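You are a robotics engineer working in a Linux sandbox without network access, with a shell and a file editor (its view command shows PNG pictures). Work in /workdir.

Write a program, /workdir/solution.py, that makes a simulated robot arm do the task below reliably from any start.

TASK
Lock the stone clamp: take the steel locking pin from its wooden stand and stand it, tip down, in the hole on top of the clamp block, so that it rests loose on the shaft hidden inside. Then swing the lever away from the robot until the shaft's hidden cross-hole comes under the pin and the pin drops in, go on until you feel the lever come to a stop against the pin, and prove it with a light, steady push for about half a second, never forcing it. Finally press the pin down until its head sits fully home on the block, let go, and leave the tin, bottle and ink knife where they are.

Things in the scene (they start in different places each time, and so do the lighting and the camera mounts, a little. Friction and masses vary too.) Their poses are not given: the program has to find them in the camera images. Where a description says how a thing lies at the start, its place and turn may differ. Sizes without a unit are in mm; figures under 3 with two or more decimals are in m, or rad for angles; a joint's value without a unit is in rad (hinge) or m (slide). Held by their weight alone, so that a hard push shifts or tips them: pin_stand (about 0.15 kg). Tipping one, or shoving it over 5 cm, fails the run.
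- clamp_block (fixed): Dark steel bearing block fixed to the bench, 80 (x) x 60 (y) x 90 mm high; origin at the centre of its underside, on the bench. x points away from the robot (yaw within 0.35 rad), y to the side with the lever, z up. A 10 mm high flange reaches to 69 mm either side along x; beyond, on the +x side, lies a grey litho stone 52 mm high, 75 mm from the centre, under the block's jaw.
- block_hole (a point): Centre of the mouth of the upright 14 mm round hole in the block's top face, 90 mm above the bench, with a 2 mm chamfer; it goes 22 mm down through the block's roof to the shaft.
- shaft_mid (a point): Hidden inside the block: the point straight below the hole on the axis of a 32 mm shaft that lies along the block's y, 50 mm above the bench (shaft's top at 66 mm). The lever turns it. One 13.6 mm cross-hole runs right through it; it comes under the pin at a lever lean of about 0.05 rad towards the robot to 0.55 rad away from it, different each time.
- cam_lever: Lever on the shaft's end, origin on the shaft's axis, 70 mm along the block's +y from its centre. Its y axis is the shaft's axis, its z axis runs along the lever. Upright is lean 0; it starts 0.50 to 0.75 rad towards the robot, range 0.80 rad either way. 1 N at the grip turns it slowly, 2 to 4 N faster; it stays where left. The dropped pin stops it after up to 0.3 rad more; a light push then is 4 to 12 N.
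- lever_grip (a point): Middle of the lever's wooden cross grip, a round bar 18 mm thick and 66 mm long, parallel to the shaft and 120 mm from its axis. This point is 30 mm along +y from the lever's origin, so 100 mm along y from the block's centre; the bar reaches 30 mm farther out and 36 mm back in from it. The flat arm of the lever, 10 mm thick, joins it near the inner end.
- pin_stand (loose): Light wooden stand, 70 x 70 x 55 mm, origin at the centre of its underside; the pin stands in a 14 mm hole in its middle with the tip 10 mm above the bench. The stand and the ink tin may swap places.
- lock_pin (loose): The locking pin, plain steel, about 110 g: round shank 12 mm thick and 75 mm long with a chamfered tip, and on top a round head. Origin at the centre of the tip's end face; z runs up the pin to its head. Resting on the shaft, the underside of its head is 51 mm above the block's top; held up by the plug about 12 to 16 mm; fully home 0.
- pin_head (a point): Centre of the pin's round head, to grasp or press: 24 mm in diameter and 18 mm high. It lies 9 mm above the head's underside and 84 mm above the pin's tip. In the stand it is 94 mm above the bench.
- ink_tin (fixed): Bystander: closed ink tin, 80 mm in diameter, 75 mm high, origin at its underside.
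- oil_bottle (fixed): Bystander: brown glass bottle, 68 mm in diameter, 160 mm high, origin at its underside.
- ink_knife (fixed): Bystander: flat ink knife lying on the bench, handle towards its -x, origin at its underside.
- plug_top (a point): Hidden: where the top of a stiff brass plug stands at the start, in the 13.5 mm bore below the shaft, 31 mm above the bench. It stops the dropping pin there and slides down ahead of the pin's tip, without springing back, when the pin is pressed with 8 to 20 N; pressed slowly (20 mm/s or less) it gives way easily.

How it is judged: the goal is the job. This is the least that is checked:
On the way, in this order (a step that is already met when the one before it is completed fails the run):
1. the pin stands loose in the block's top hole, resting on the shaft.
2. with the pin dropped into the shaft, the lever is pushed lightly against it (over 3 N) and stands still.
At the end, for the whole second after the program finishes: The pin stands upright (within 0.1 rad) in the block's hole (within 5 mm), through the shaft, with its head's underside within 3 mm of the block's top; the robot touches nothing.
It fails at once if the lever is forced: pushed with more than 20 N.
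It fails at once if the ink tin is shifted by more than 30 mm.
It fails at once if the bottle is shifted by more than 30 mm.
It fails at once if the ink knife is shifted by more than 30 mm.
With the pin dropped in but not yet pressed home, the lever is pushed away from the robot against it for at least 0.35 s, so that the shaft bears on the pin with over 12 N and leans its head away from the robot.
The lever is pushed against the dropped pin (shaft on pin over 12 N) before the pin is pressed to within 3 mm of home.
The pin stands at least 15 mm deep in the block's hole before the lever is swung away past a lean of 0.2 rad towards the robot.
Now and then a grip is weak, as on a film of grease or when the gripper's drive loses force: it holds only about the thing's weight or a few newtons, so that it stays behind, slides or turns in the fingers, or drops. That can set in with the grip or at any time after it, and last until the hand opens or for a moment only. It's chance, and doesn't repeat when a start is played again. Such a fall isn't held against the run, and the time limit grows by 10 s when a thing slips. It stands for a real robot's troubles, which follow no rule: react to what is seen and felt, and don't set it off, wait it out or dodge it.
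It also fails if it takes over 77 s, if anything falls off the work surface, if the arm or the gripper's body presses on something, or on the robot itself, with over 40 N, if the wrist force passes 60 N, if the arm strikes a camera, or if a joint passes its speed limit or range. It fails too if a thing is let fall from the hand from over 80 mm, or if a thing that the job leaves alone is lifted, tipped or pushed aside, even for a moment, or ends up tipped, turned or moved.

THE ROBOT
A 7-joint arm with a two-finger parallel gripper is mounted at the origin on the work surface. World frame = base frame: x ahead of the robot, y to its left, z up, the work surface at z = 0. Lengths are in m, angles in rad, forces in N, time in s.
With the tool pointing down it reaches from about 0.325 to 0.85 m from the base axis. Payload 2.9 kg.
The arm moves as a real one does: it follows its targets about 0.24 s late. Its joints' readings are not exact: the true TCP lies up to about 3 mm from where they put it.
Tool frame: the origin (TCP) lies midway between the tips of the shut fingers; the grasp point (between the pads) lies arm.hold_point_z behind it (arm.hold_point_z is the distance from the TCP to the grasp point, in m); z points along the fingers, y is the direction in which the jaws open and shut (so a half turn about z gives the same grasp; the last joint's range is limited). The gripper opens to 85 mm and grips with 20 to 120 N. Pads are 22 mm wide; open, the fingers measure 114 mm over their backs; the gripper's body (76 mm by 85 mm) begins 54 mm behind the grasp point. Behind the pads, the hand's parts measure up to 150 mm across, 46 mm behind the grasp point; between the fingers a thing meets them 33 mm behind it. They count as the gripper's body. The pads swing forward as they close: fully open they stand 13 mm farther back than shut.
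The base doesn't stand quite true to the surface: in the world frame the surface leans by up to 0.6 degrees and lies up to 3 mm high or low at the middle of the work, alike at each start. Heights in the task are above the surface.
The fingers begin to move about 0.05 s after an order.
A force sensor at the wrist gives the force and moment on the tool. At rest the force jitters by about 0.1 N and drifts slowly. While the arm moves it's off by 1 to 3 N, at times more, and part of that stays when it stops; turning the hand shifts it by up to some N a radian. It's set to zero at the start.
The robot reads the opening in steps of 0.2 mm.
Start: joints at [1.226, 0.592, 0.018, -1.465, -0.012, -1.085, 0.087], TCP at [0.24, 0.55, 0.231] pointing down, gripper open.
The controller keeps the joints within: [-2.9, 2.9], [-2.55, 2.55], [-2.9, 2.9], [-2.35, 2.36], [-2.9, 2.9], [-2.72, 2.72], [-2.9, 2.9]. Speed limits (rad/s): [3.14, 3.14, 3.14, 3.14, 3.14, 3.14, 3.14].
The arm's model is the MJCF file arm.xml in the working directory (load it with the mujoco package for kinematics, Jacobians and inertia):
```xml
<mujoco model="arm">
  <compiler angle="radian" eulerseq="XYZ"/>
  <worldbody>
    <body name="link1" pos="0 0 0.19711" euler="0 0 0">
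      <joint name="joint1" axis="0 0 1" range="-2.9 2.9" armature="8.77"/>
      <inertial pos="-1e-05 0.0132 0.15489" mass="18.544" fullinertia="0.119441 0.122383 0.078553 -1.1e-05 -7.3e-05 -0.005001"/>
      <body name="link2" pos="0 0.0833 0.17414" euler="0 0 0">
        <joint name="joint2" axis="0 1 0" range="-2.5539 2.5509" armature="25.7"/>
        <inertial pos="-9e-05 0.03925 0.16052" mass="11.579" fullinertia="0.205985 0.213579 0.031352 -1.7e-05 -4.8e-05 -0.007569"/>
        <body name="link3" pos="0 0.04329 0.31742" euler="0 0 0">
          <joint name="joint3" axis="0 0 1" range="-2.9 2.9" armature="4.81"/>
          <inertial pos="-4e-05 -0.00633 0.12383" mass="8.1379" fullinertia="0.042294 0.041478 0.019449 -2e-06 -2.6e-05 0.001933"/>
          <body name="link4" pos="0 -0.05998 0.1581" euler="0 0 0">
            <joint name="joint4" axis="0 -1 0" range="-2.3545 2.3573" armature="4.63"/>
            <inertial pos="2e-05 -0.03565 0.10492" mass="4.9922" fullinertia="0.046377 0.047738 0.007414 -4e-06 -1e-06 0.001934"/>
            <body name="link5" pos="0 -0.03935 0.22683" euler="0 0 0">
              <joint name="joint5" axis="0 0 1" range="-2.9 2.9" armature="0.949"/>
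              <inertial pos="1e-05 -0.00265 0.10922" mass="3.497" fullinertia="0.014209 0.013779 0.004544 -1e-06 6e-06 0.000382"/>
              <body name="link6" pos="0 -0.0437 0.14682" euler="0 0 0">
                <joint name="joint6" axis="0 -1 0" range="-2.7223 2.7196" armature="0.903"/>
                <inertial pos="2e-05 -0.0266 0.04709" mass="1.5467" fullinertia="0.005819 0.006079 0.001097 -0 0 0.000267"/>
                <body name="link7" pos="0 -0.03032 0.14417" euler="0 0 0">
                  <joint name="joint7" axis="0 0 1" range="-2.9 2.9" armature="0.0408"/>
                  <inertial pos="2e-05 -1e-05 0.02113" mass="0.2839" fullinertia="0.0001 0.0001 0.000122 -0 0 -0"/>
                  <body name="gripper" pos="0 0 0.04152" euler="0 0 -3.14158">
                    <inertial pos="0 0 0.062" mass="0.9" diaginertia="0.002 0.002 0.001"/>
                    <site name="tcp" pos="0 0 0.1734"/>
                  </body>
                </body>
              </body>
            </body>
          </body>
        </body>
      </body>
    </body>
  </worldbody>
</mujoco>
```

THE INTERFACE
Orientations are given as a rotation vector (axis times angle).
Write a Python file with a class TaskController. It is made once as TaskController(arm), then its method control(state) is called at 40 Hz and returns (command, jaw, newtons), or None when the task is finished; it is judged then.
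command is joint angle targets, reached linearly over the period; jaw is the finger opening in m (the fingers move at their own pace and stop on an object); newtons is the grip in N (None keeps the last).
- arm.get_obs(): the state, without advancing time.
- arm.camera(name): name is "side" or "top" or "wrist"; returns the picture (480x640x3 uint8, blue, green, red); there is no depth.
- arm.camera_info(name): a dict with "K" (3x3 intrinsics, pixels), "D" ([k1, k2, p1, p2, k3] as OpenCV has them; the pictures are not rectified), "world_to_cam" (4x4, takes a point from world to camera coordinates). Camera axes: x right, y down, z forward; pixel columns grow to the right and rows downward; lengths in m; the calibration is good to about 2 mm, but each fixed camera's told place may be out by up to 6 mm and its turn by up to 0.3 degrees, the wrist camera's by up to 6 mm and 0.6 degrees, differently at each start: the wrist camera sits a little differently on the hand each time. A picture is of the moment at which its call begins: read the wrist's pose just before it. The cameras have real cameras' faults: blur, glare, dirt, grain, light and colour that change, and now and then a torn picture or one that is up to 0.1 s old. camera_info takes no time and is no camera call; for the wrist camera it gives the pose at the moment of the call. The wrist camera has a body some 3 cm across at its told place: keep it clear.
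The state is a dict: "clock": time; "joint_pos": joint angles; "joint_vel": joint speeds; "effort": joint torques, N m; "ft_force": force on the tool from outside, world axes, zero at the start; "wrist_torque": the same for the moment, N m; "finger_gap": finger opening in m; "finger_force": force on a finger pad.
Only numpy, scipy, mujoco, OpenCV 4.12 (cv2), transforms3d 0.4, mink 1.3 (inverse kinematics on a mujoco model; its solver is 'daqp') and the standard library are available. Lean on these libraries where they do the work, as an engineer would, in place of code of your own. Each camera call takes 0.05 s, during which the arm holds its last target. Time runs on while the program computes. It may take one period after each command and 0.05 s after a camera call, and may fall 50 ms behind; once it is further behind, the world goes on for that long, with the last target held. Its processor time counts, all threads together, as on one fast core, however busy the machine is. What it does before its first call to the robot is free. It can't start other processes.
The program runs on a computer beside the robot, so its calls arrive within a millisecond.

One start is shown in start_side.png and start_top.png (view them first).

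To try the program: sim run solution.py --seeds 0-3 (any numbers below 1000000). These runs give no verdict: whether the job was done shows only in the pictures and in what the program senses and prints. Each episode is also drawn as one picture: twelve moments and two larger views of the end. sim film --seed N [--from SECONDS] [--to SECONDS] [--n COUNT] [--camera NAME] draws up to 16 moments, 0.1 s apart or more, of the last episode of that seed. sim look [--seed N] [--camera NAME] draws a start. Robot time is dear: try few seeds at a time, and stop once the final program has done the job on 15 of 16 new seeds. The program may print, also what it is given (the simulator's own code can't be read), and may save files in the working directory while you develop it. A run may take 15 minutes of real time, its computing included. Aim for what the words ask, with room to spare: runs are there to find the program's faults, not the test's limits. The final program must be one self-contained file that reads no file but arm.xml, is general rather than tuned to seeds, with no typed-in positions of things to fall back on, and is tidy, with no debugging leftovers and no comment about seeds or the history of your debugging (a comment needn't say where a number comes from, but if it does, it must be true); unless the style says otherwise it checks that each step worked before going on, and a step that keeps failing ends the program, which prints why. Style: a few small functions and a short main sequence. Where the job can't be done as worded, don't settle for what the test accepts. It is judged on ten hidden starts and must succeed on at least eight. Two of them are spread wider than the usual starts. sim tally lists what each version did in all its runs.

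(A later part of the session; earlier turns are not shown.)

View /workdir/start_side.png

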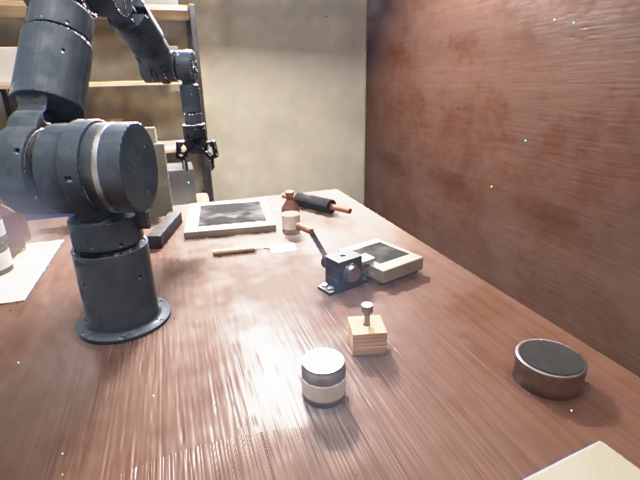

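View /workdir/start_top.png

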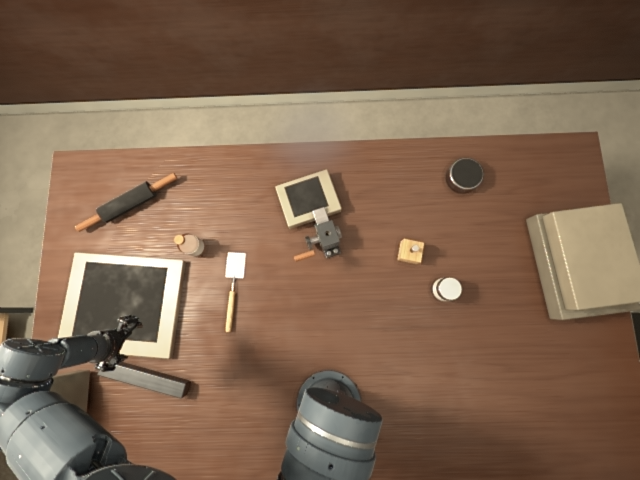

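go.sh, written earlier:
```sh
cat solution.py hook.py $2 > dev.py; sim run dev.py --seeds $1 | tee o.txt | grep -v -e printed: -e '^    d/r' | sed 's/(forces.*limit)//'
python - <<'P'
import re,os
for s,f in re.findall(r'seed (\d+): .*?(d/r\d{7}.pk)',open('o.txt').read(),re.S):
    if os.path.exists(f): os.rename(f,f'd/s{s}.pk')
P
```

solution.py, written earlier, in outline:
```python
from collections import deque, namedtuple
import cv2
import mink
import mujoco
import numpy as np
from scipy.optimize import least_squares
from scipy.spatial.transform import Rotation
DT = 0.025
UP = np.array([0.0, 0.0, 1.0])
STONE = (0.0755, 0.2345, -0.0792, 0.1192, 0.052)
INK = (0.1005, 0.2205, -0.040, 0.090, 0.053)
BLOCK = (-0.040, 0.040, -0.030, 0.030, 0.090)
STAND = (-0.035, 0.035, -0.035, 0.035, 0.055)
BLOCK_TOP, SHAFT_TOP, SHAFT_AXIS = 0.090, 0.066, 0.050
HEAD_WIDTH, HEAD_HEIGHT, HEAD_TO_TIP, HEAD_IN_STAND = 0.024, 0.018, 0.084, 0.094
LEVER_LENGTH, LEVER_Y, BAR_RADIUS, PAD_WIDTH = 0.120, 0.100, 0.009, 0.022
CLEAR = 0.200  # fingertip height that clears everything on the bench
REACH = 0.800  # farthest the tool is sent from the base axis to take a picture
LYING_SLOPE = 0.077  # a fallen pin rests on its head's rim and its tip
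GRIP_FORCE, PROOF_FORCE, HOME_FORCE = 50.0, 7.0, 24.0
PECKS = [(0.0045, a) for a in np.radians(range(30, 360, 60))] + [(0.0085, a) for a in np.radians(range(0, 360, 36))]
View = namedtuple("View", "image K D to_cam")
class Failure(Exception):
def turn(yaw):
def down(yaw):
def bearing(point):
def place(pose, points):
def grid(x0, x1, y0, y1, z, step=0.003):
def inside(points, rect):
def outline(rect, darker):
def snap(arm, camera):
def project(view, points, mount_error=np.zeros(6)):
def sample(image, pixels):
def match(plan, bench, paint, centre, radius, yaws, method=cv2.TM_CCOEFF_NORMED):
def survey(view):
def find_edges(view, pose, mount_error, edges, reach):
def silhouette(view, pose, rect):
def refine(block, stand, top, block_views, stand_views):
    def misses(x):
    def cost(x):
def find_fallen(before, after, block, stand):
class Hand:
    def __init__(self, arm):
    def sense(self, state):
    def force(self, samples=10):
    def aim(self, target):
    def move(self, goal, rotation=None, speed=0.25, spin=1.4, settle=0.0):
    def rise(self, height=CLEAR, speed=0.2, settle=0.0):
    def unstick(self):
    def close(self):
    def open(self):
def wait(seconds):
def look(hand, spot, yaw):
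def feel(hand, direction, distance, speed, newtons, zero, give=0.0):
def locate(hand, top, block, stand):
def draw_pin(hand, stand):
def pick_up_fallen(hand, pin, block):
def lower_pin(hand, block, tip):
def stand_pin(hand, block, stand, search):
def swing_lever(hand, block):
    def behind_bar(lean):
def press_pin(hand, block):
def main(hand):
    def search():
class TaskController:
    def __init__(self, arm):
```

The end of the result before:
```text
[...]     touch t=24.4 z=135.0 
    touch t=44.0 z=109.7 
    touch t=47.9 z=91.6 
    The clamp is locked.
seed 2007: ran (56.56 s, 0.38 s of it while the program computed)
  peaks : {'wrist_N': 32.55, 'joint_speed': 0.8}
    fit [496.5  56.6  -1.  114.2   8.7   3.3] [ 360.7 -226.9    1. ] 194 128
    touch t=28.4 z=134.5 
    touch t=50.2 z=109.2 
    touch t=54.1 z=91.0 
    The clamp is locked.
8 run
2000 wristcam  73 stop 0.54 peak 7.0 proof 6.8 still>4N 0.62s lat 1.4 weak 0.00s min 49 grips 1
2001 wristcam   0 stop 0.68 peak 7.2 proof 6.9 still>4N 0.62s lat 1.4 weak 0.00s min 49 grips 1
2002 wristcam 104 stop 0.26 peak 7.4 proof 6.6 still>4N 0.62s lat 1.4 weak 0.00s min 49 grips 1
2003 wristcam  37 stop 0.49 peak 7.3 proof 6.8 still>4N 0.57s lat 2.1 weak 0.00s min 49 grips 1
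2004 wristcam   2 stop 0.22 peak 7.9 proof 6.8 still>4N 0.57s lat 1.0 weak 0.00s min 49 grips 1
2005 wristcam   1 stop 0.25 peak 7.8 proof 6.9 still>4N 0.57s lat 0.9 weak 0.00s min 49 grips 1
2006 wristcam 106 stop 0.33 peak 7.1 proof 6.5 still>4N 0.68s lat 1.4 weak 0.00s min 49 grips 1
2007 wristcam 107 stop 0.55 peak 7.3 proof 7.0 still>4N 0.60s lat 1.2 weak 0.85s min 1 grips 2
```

```bash
cd /workdir; sim run solution.py --seeds 2008-2015 | grep -v printed: | sed 's/(forces.*limit)//'; md5sum solution.py; python - <<'E'
import cv2,glob,numpy as np
I=[cv2.resize(cv2.imread(glob.glob(f'pics/film_*_{s}.png')[0])[675:,:600],(480,360)) for s in range(2000,2016)]
cv2.imwrite('m.png',np.vstack([np.hstack(I[i:i+4]) for i in range(0,16,4)]))
E
```

View /workdir/m.png

```text
seed 2008: ran (55.53 s, 0.35 s of it while the program computed)
  peaks : {'wrist_N': 30.16, 'joint_speed': 0.77}
    The clamp is locked.
seed 2009: ran (50.16 s, 0.46 s of it while the program computed)
  peaks : {'wrist_N': 31.21, 'joint_speed': 0.77}
    The clamp is locked.
seed 2010: ran (51.67 s, 0.34 s of it while the program computed)
  peaks : {'wrist_N': 30.47, 'joint_speed': 0.77}
    The clamp is locked.
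seed 2011: ran (51.82 s, 0.49 s of it while the program computed)
  peaks : {'wrist_N': 30.01, 'joint_speed': 0.78}
    The clamp is locked.
seed 2012: ran (74.85 s, 1.9 s of it while the program computed)
  peaks : {'wrist_N': 2.6, 'joint_speed': 0.76}
    Stopped: the pin keeps slipping away or cannot be found
seed 2013: ran (49.17 s, 0.47 s of it while the program computed)
  peaks : {'wrist_N': 27.96, 'joint_speed': 0.77}
    The clamp is locked.
seed 2014: ran (50.78 s, 0.43 s of it while the program computed)
  peaks : {'wrist_N': 30.46, 'joint_speed': 0.78}
    The clamp is locked.
seed 2015: stopped at 77.00 s: out of time (77.0 s, 1.12 s of it while the program computed)
  peaks : {'wrist_N': 28.04, 'joint_speed': 0.77}
seed 2008 drawn, picture: /workdir/pics/film_67_2008.png
seed 2009 drawn, picture: /workdir/pics/film_67_2009.png
seed 2010 drawn, picture: /workdir/pics/film_67_2010.png
seed 2011 drawn, picture: /workdir/pics/film_67_2011.png
seed 2012 drawn, picture: /workdir/pics/film_67_2012.png
seed 2013 drawn, picture: /workdir/pics/film_67_2013.png
seed 2014 drawn, picture: /workdir/pics/film_67_2014.png
seed 2015 drawn, picture: /workdir/pics/film_67_2015.png
8 run
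26dcefc813a0c03ffa2ee79a38e1766a  solution.py
```

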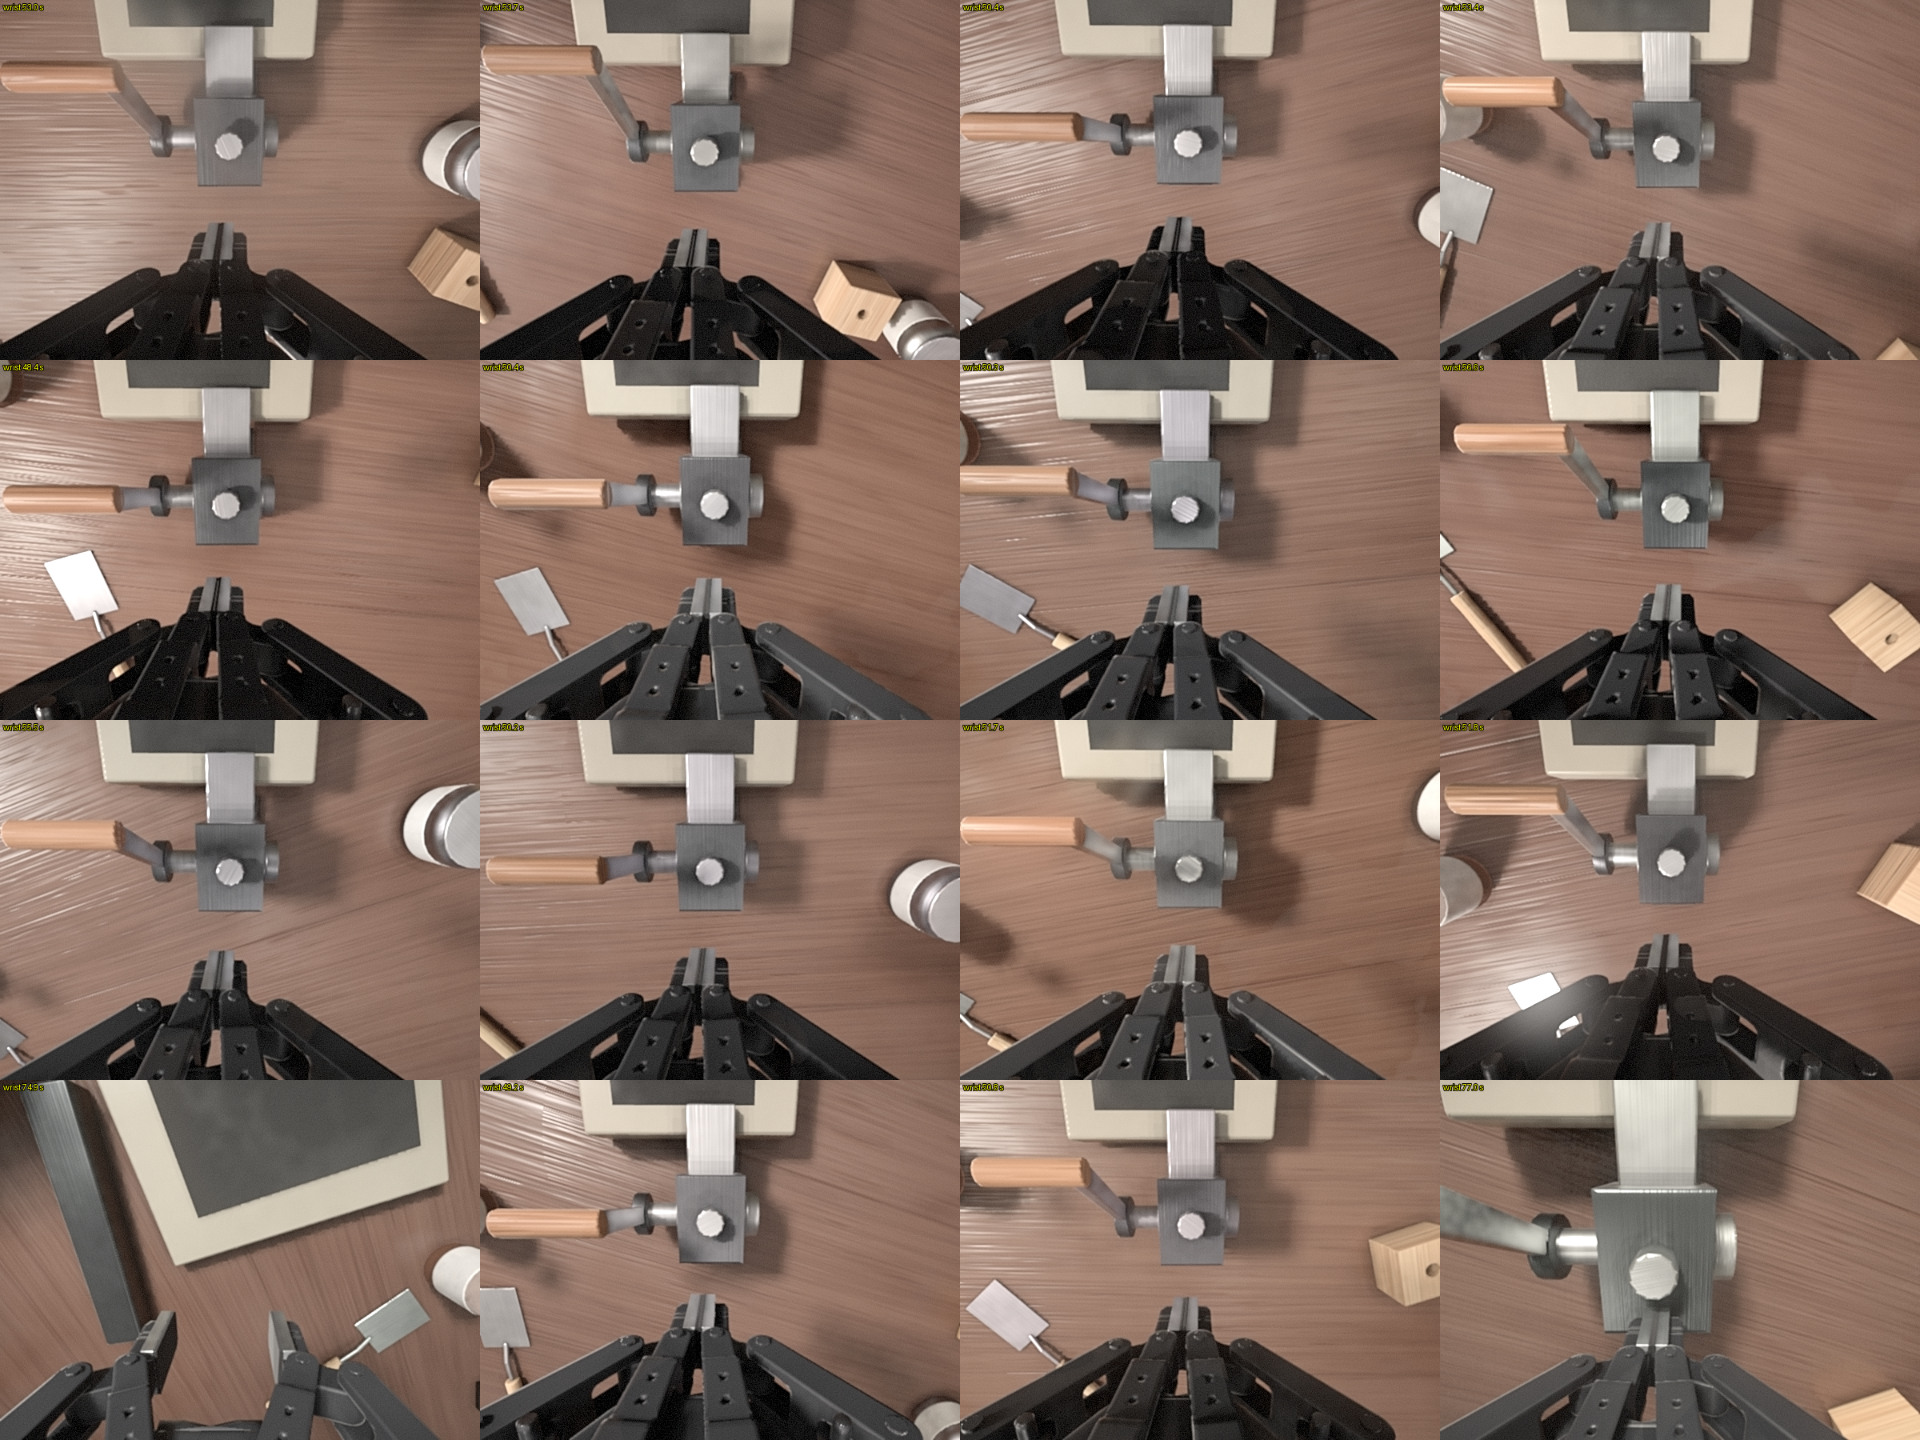

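```bash
cd /workdir; sim film --seed 2012 --from 16.5 --to 22.5 --n 16 --camera wrist; cp $(ls -t pics/* | head -1) m2.png; bash go.sh 2015;  python - <<'E'
from solution import *
import pickle
R=pickle.load(open('d/s2015.pk','rb')); V=[View(*v) for c,v in R['views']]; print(survey(V[0])); b,s=R['fits'][-1][:2]
L=np.array(R['log']); i=[k for k,x in enumerate(R['stage']) if 'lower_pin' in x][-1]; print(L[i,4:7])
o=[]
for i,v in enumerate(V[1:]):
    im=np.uint8(np.clip(np.log1p(v.image.astype(float))*80,0,255))
    for p in project(v,place(b,np.vstack([outline(STONE,1),outline(INK,1)])[:,:3]) if i%4<2 else place(s,outline(STAND,1)[:,:3])): cv2.circle(im,tuple(int(x) for x in p),1,(0,255,0))
    o.append(im)
cv2.imwrite('m.png',cv2.resize(np.vstack([np.hstack(o[:4]),np.hstack(o[4:])]),None,fx=.75,fy=.75,interpolation=cv2.INTER_AREA))
E
```

View /workdir/m2.png

View /workdir/pics/film_67_2012.png

View /workdir/m.png

```text
picture: /workdir/pics/part_2_2012.png
seed 2015: stopped at 77.00 s: out of time (77.0 s, 1.07 s of it while the program computed)
  peaks : {'wrist_N': 27.98, 'joint_speed': 0.77}
    fit [674.5  -7.9   1.  322.6   0.9  -3.5] [ 549.4 -279.2   -0.1] 22 92
    fit [673.6  -6.9   1.2 321.    0.9  -3. ] [ 549.4 -279.2   -0.2] 30 187
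    touch t=33.8 z=156.9 
    touch t=36.0 z=157.1 
    touch t=39.1 z=157.3 
    touch t=42.5 z=157.3 
    touch t=45.4 z=157.3 
    touch t=48.0 z=156.9 
    touch t=52.6 z=133.1 
    touch t=74.2 z=109.2 
seed 2015 drawn, picture: /workdir/pics/film_68_2015.png
1 run
(array([ 0.67987544, -0.01058703,  0.        ,  0.32      ,  0.        ,
        0.        ]), array([ 0.553, -0.284,  0.   ,  0.72 ,  0.   ,  0.   ]))
[ 0.67767287 -0.00661091  0.13315637]
```

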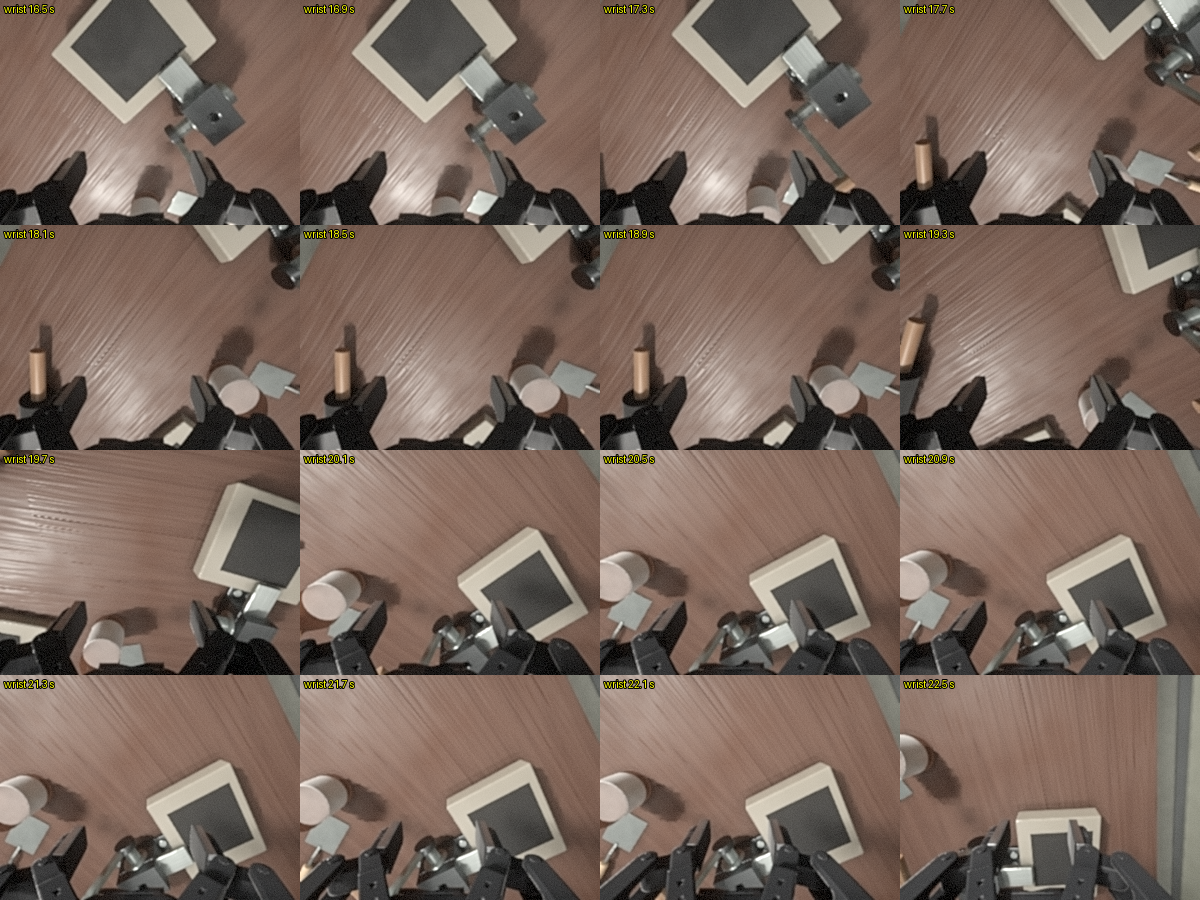

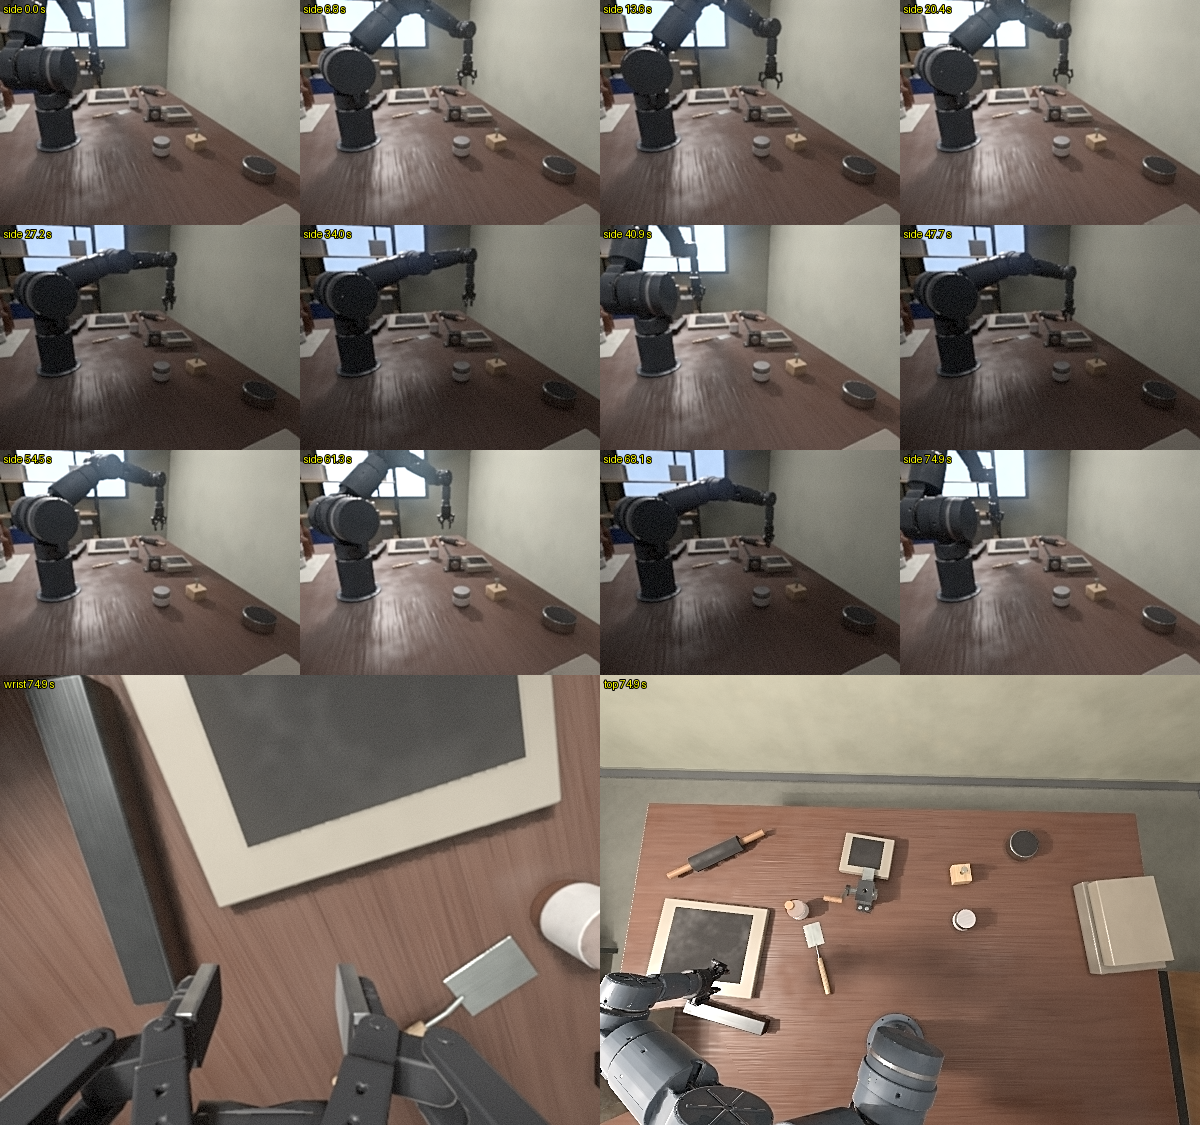

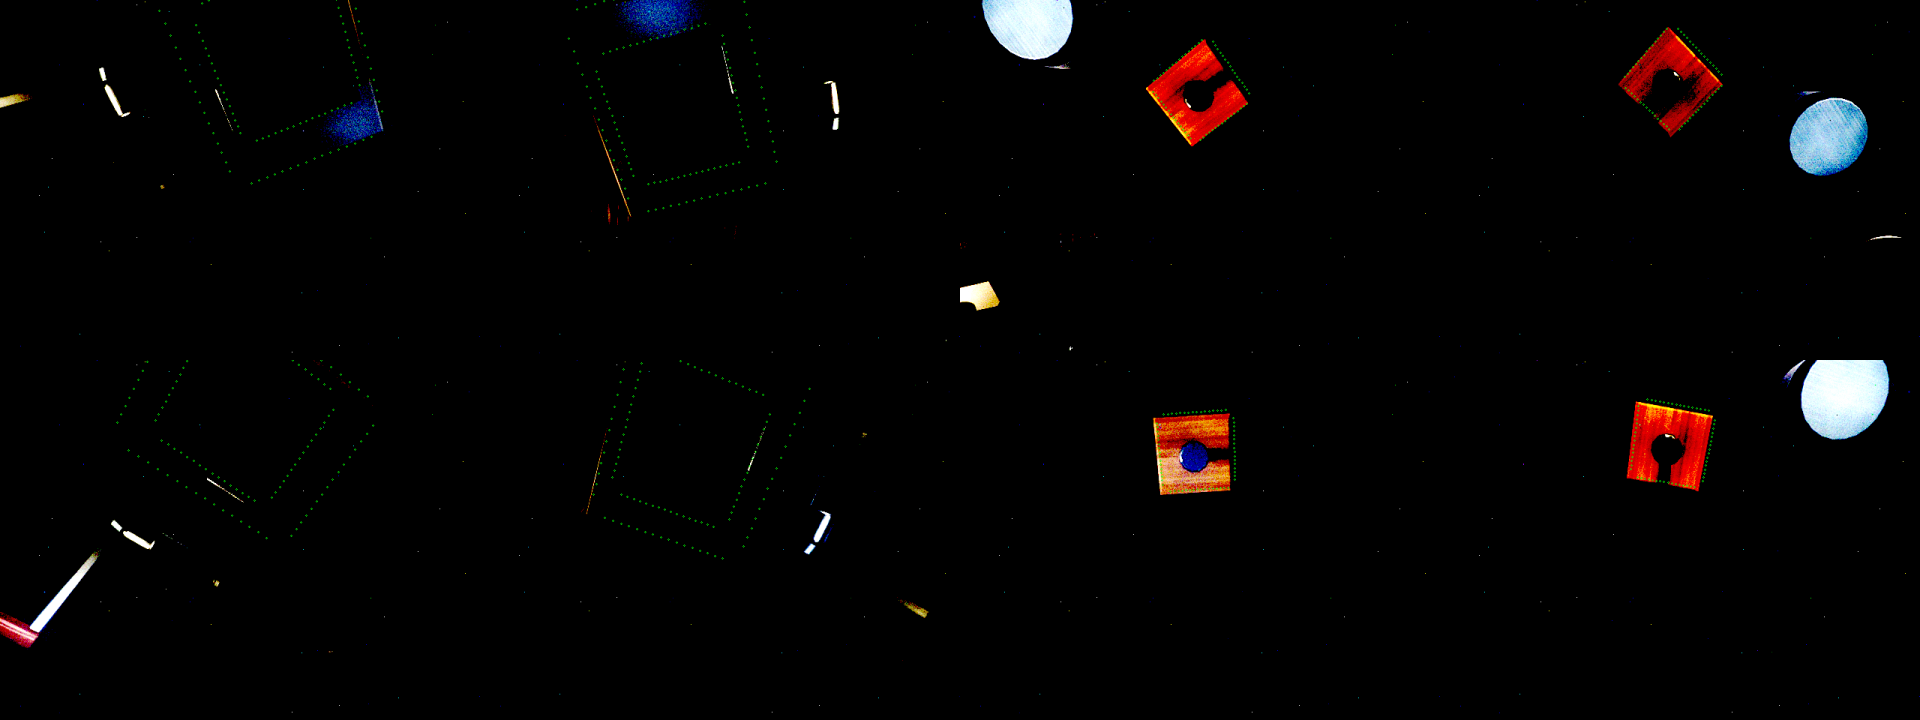

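```bash
cd /workdir; for s in 2012 $(seq 48 99); do f=$(sim look --seed $s --camera top | awk '{print $2}'); mv $f tops/$s.png; done
cat > t4.py <<'E'
from solution import *
import pickle,glob
i=pickle.load(open('d/p0.pk','rb'))[0][0][1]
paint=lambda p: inside(p, STAND) - 0.6 * (np.linalg.norm(p, axis=2) < 0.018)
out=[];res=[]
for s in [2012]+list(range(100)):
    v=View(cv2.imread(f'tops/{s}.png'),*(np.array(i[k],float) for k in ("K", "D", "world_to_cam")))
    bench = grid(0.15, 1.05, -0.6, 0.5, STONE[4]); im=sample(v.image, project(v, bench)); b,g,r=cv2.split(im)
    B,S=survey(v); y=2*g+r-3*b; row=[]
    chk=np.float32(np.indices(y.shape).sum(0)%2*2-1)
    for plan,m in (y,cv2.TM_CCOEFF_NORMED),(y,cv2.TM_CCOEFF),(y+chk*40,cv2.TM_CCOEFF_NORMED):
        sc,p=match(plan,bench,paint,[0,0,0],.055,np.arange(0,1.57,.16),m)
        q=plan.copy(); k=np.linalg.norm(bench[...,:2]-p[:2],axis=2); q[k<.065]+=np.median(y[(k>.065)&(k<.08)])-y[k<.065]
        s2,_=match(q,bench,paint,[0,0,0],.055,np.arange(0,1.57,.16),m); row+=[sc,s2/sc,np.linalg.norm(p[:2]-S[:2])]
        if m==cv2.TM_CCOEFF: P=p
    res.append([s]+row); out.append(np.uint8(np.hstack([sample(v.image,project(v,place(P,grid(-.06,.0599,-.06,.0599,.055,.0015)))),sample(v.image,project(v,place(B,grid(-.06,.2599,-.14,.1799,.055,.004))))])))
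np.set_printoptions(precision=2,suppress=True,linewidth=200); res=np.array(res); print(res[0],res.min(0),res.max(0),np.sort(res[:,[2,5,8]],0)[-6:],res[res[:,6]>.01],sep='\n')
cv2.imwrite('m2.png',np.vstack([np.hstack(out[i:i+10]) for i in range(0,100,10)]))
E
python t4.py
```

View /workdir/m2.png

```text
[2012.      0.67    0.84    0.   9589.15    1.08    0.2     0.31    0.96    0.2 ]
[   0.      0.59    0.6     0.   9184.57    0.24    0.      0.31    0.37    0.  ]
[ 2012.       0.93     0.98     0.   33046.9      1.08     0.91     0.77     1.07     0.91]
[[0.94 0.89 0.84]
 [0.95 0.92 0.94]
 [0.98 0.93 0.96]
 [0.98 0.94 0.98]
 [0.98 0.97 1.  ]
 [0.98 1.08 1.07]]
[[ 2012.       0.67     0.84     0.    9589.15     1.08     0.2      0.31     0.96     0.2 ]
 [   54.       0.6      0.98     0.   14204.25     0.87     0.41     0.4      1.07     0.32]
 [   56.       0.6      0.94     0.   11901.44     0.97     0.91     0.37     0.94     0.91]
 [   63.       0.63     0.93     0.   10855.8      0.92     0.12     0.35     0.98     0.11]
 [   78.       0.59     0.98     0.   11294.39     0.94     0.51     0.34     1.       0.56]]
```

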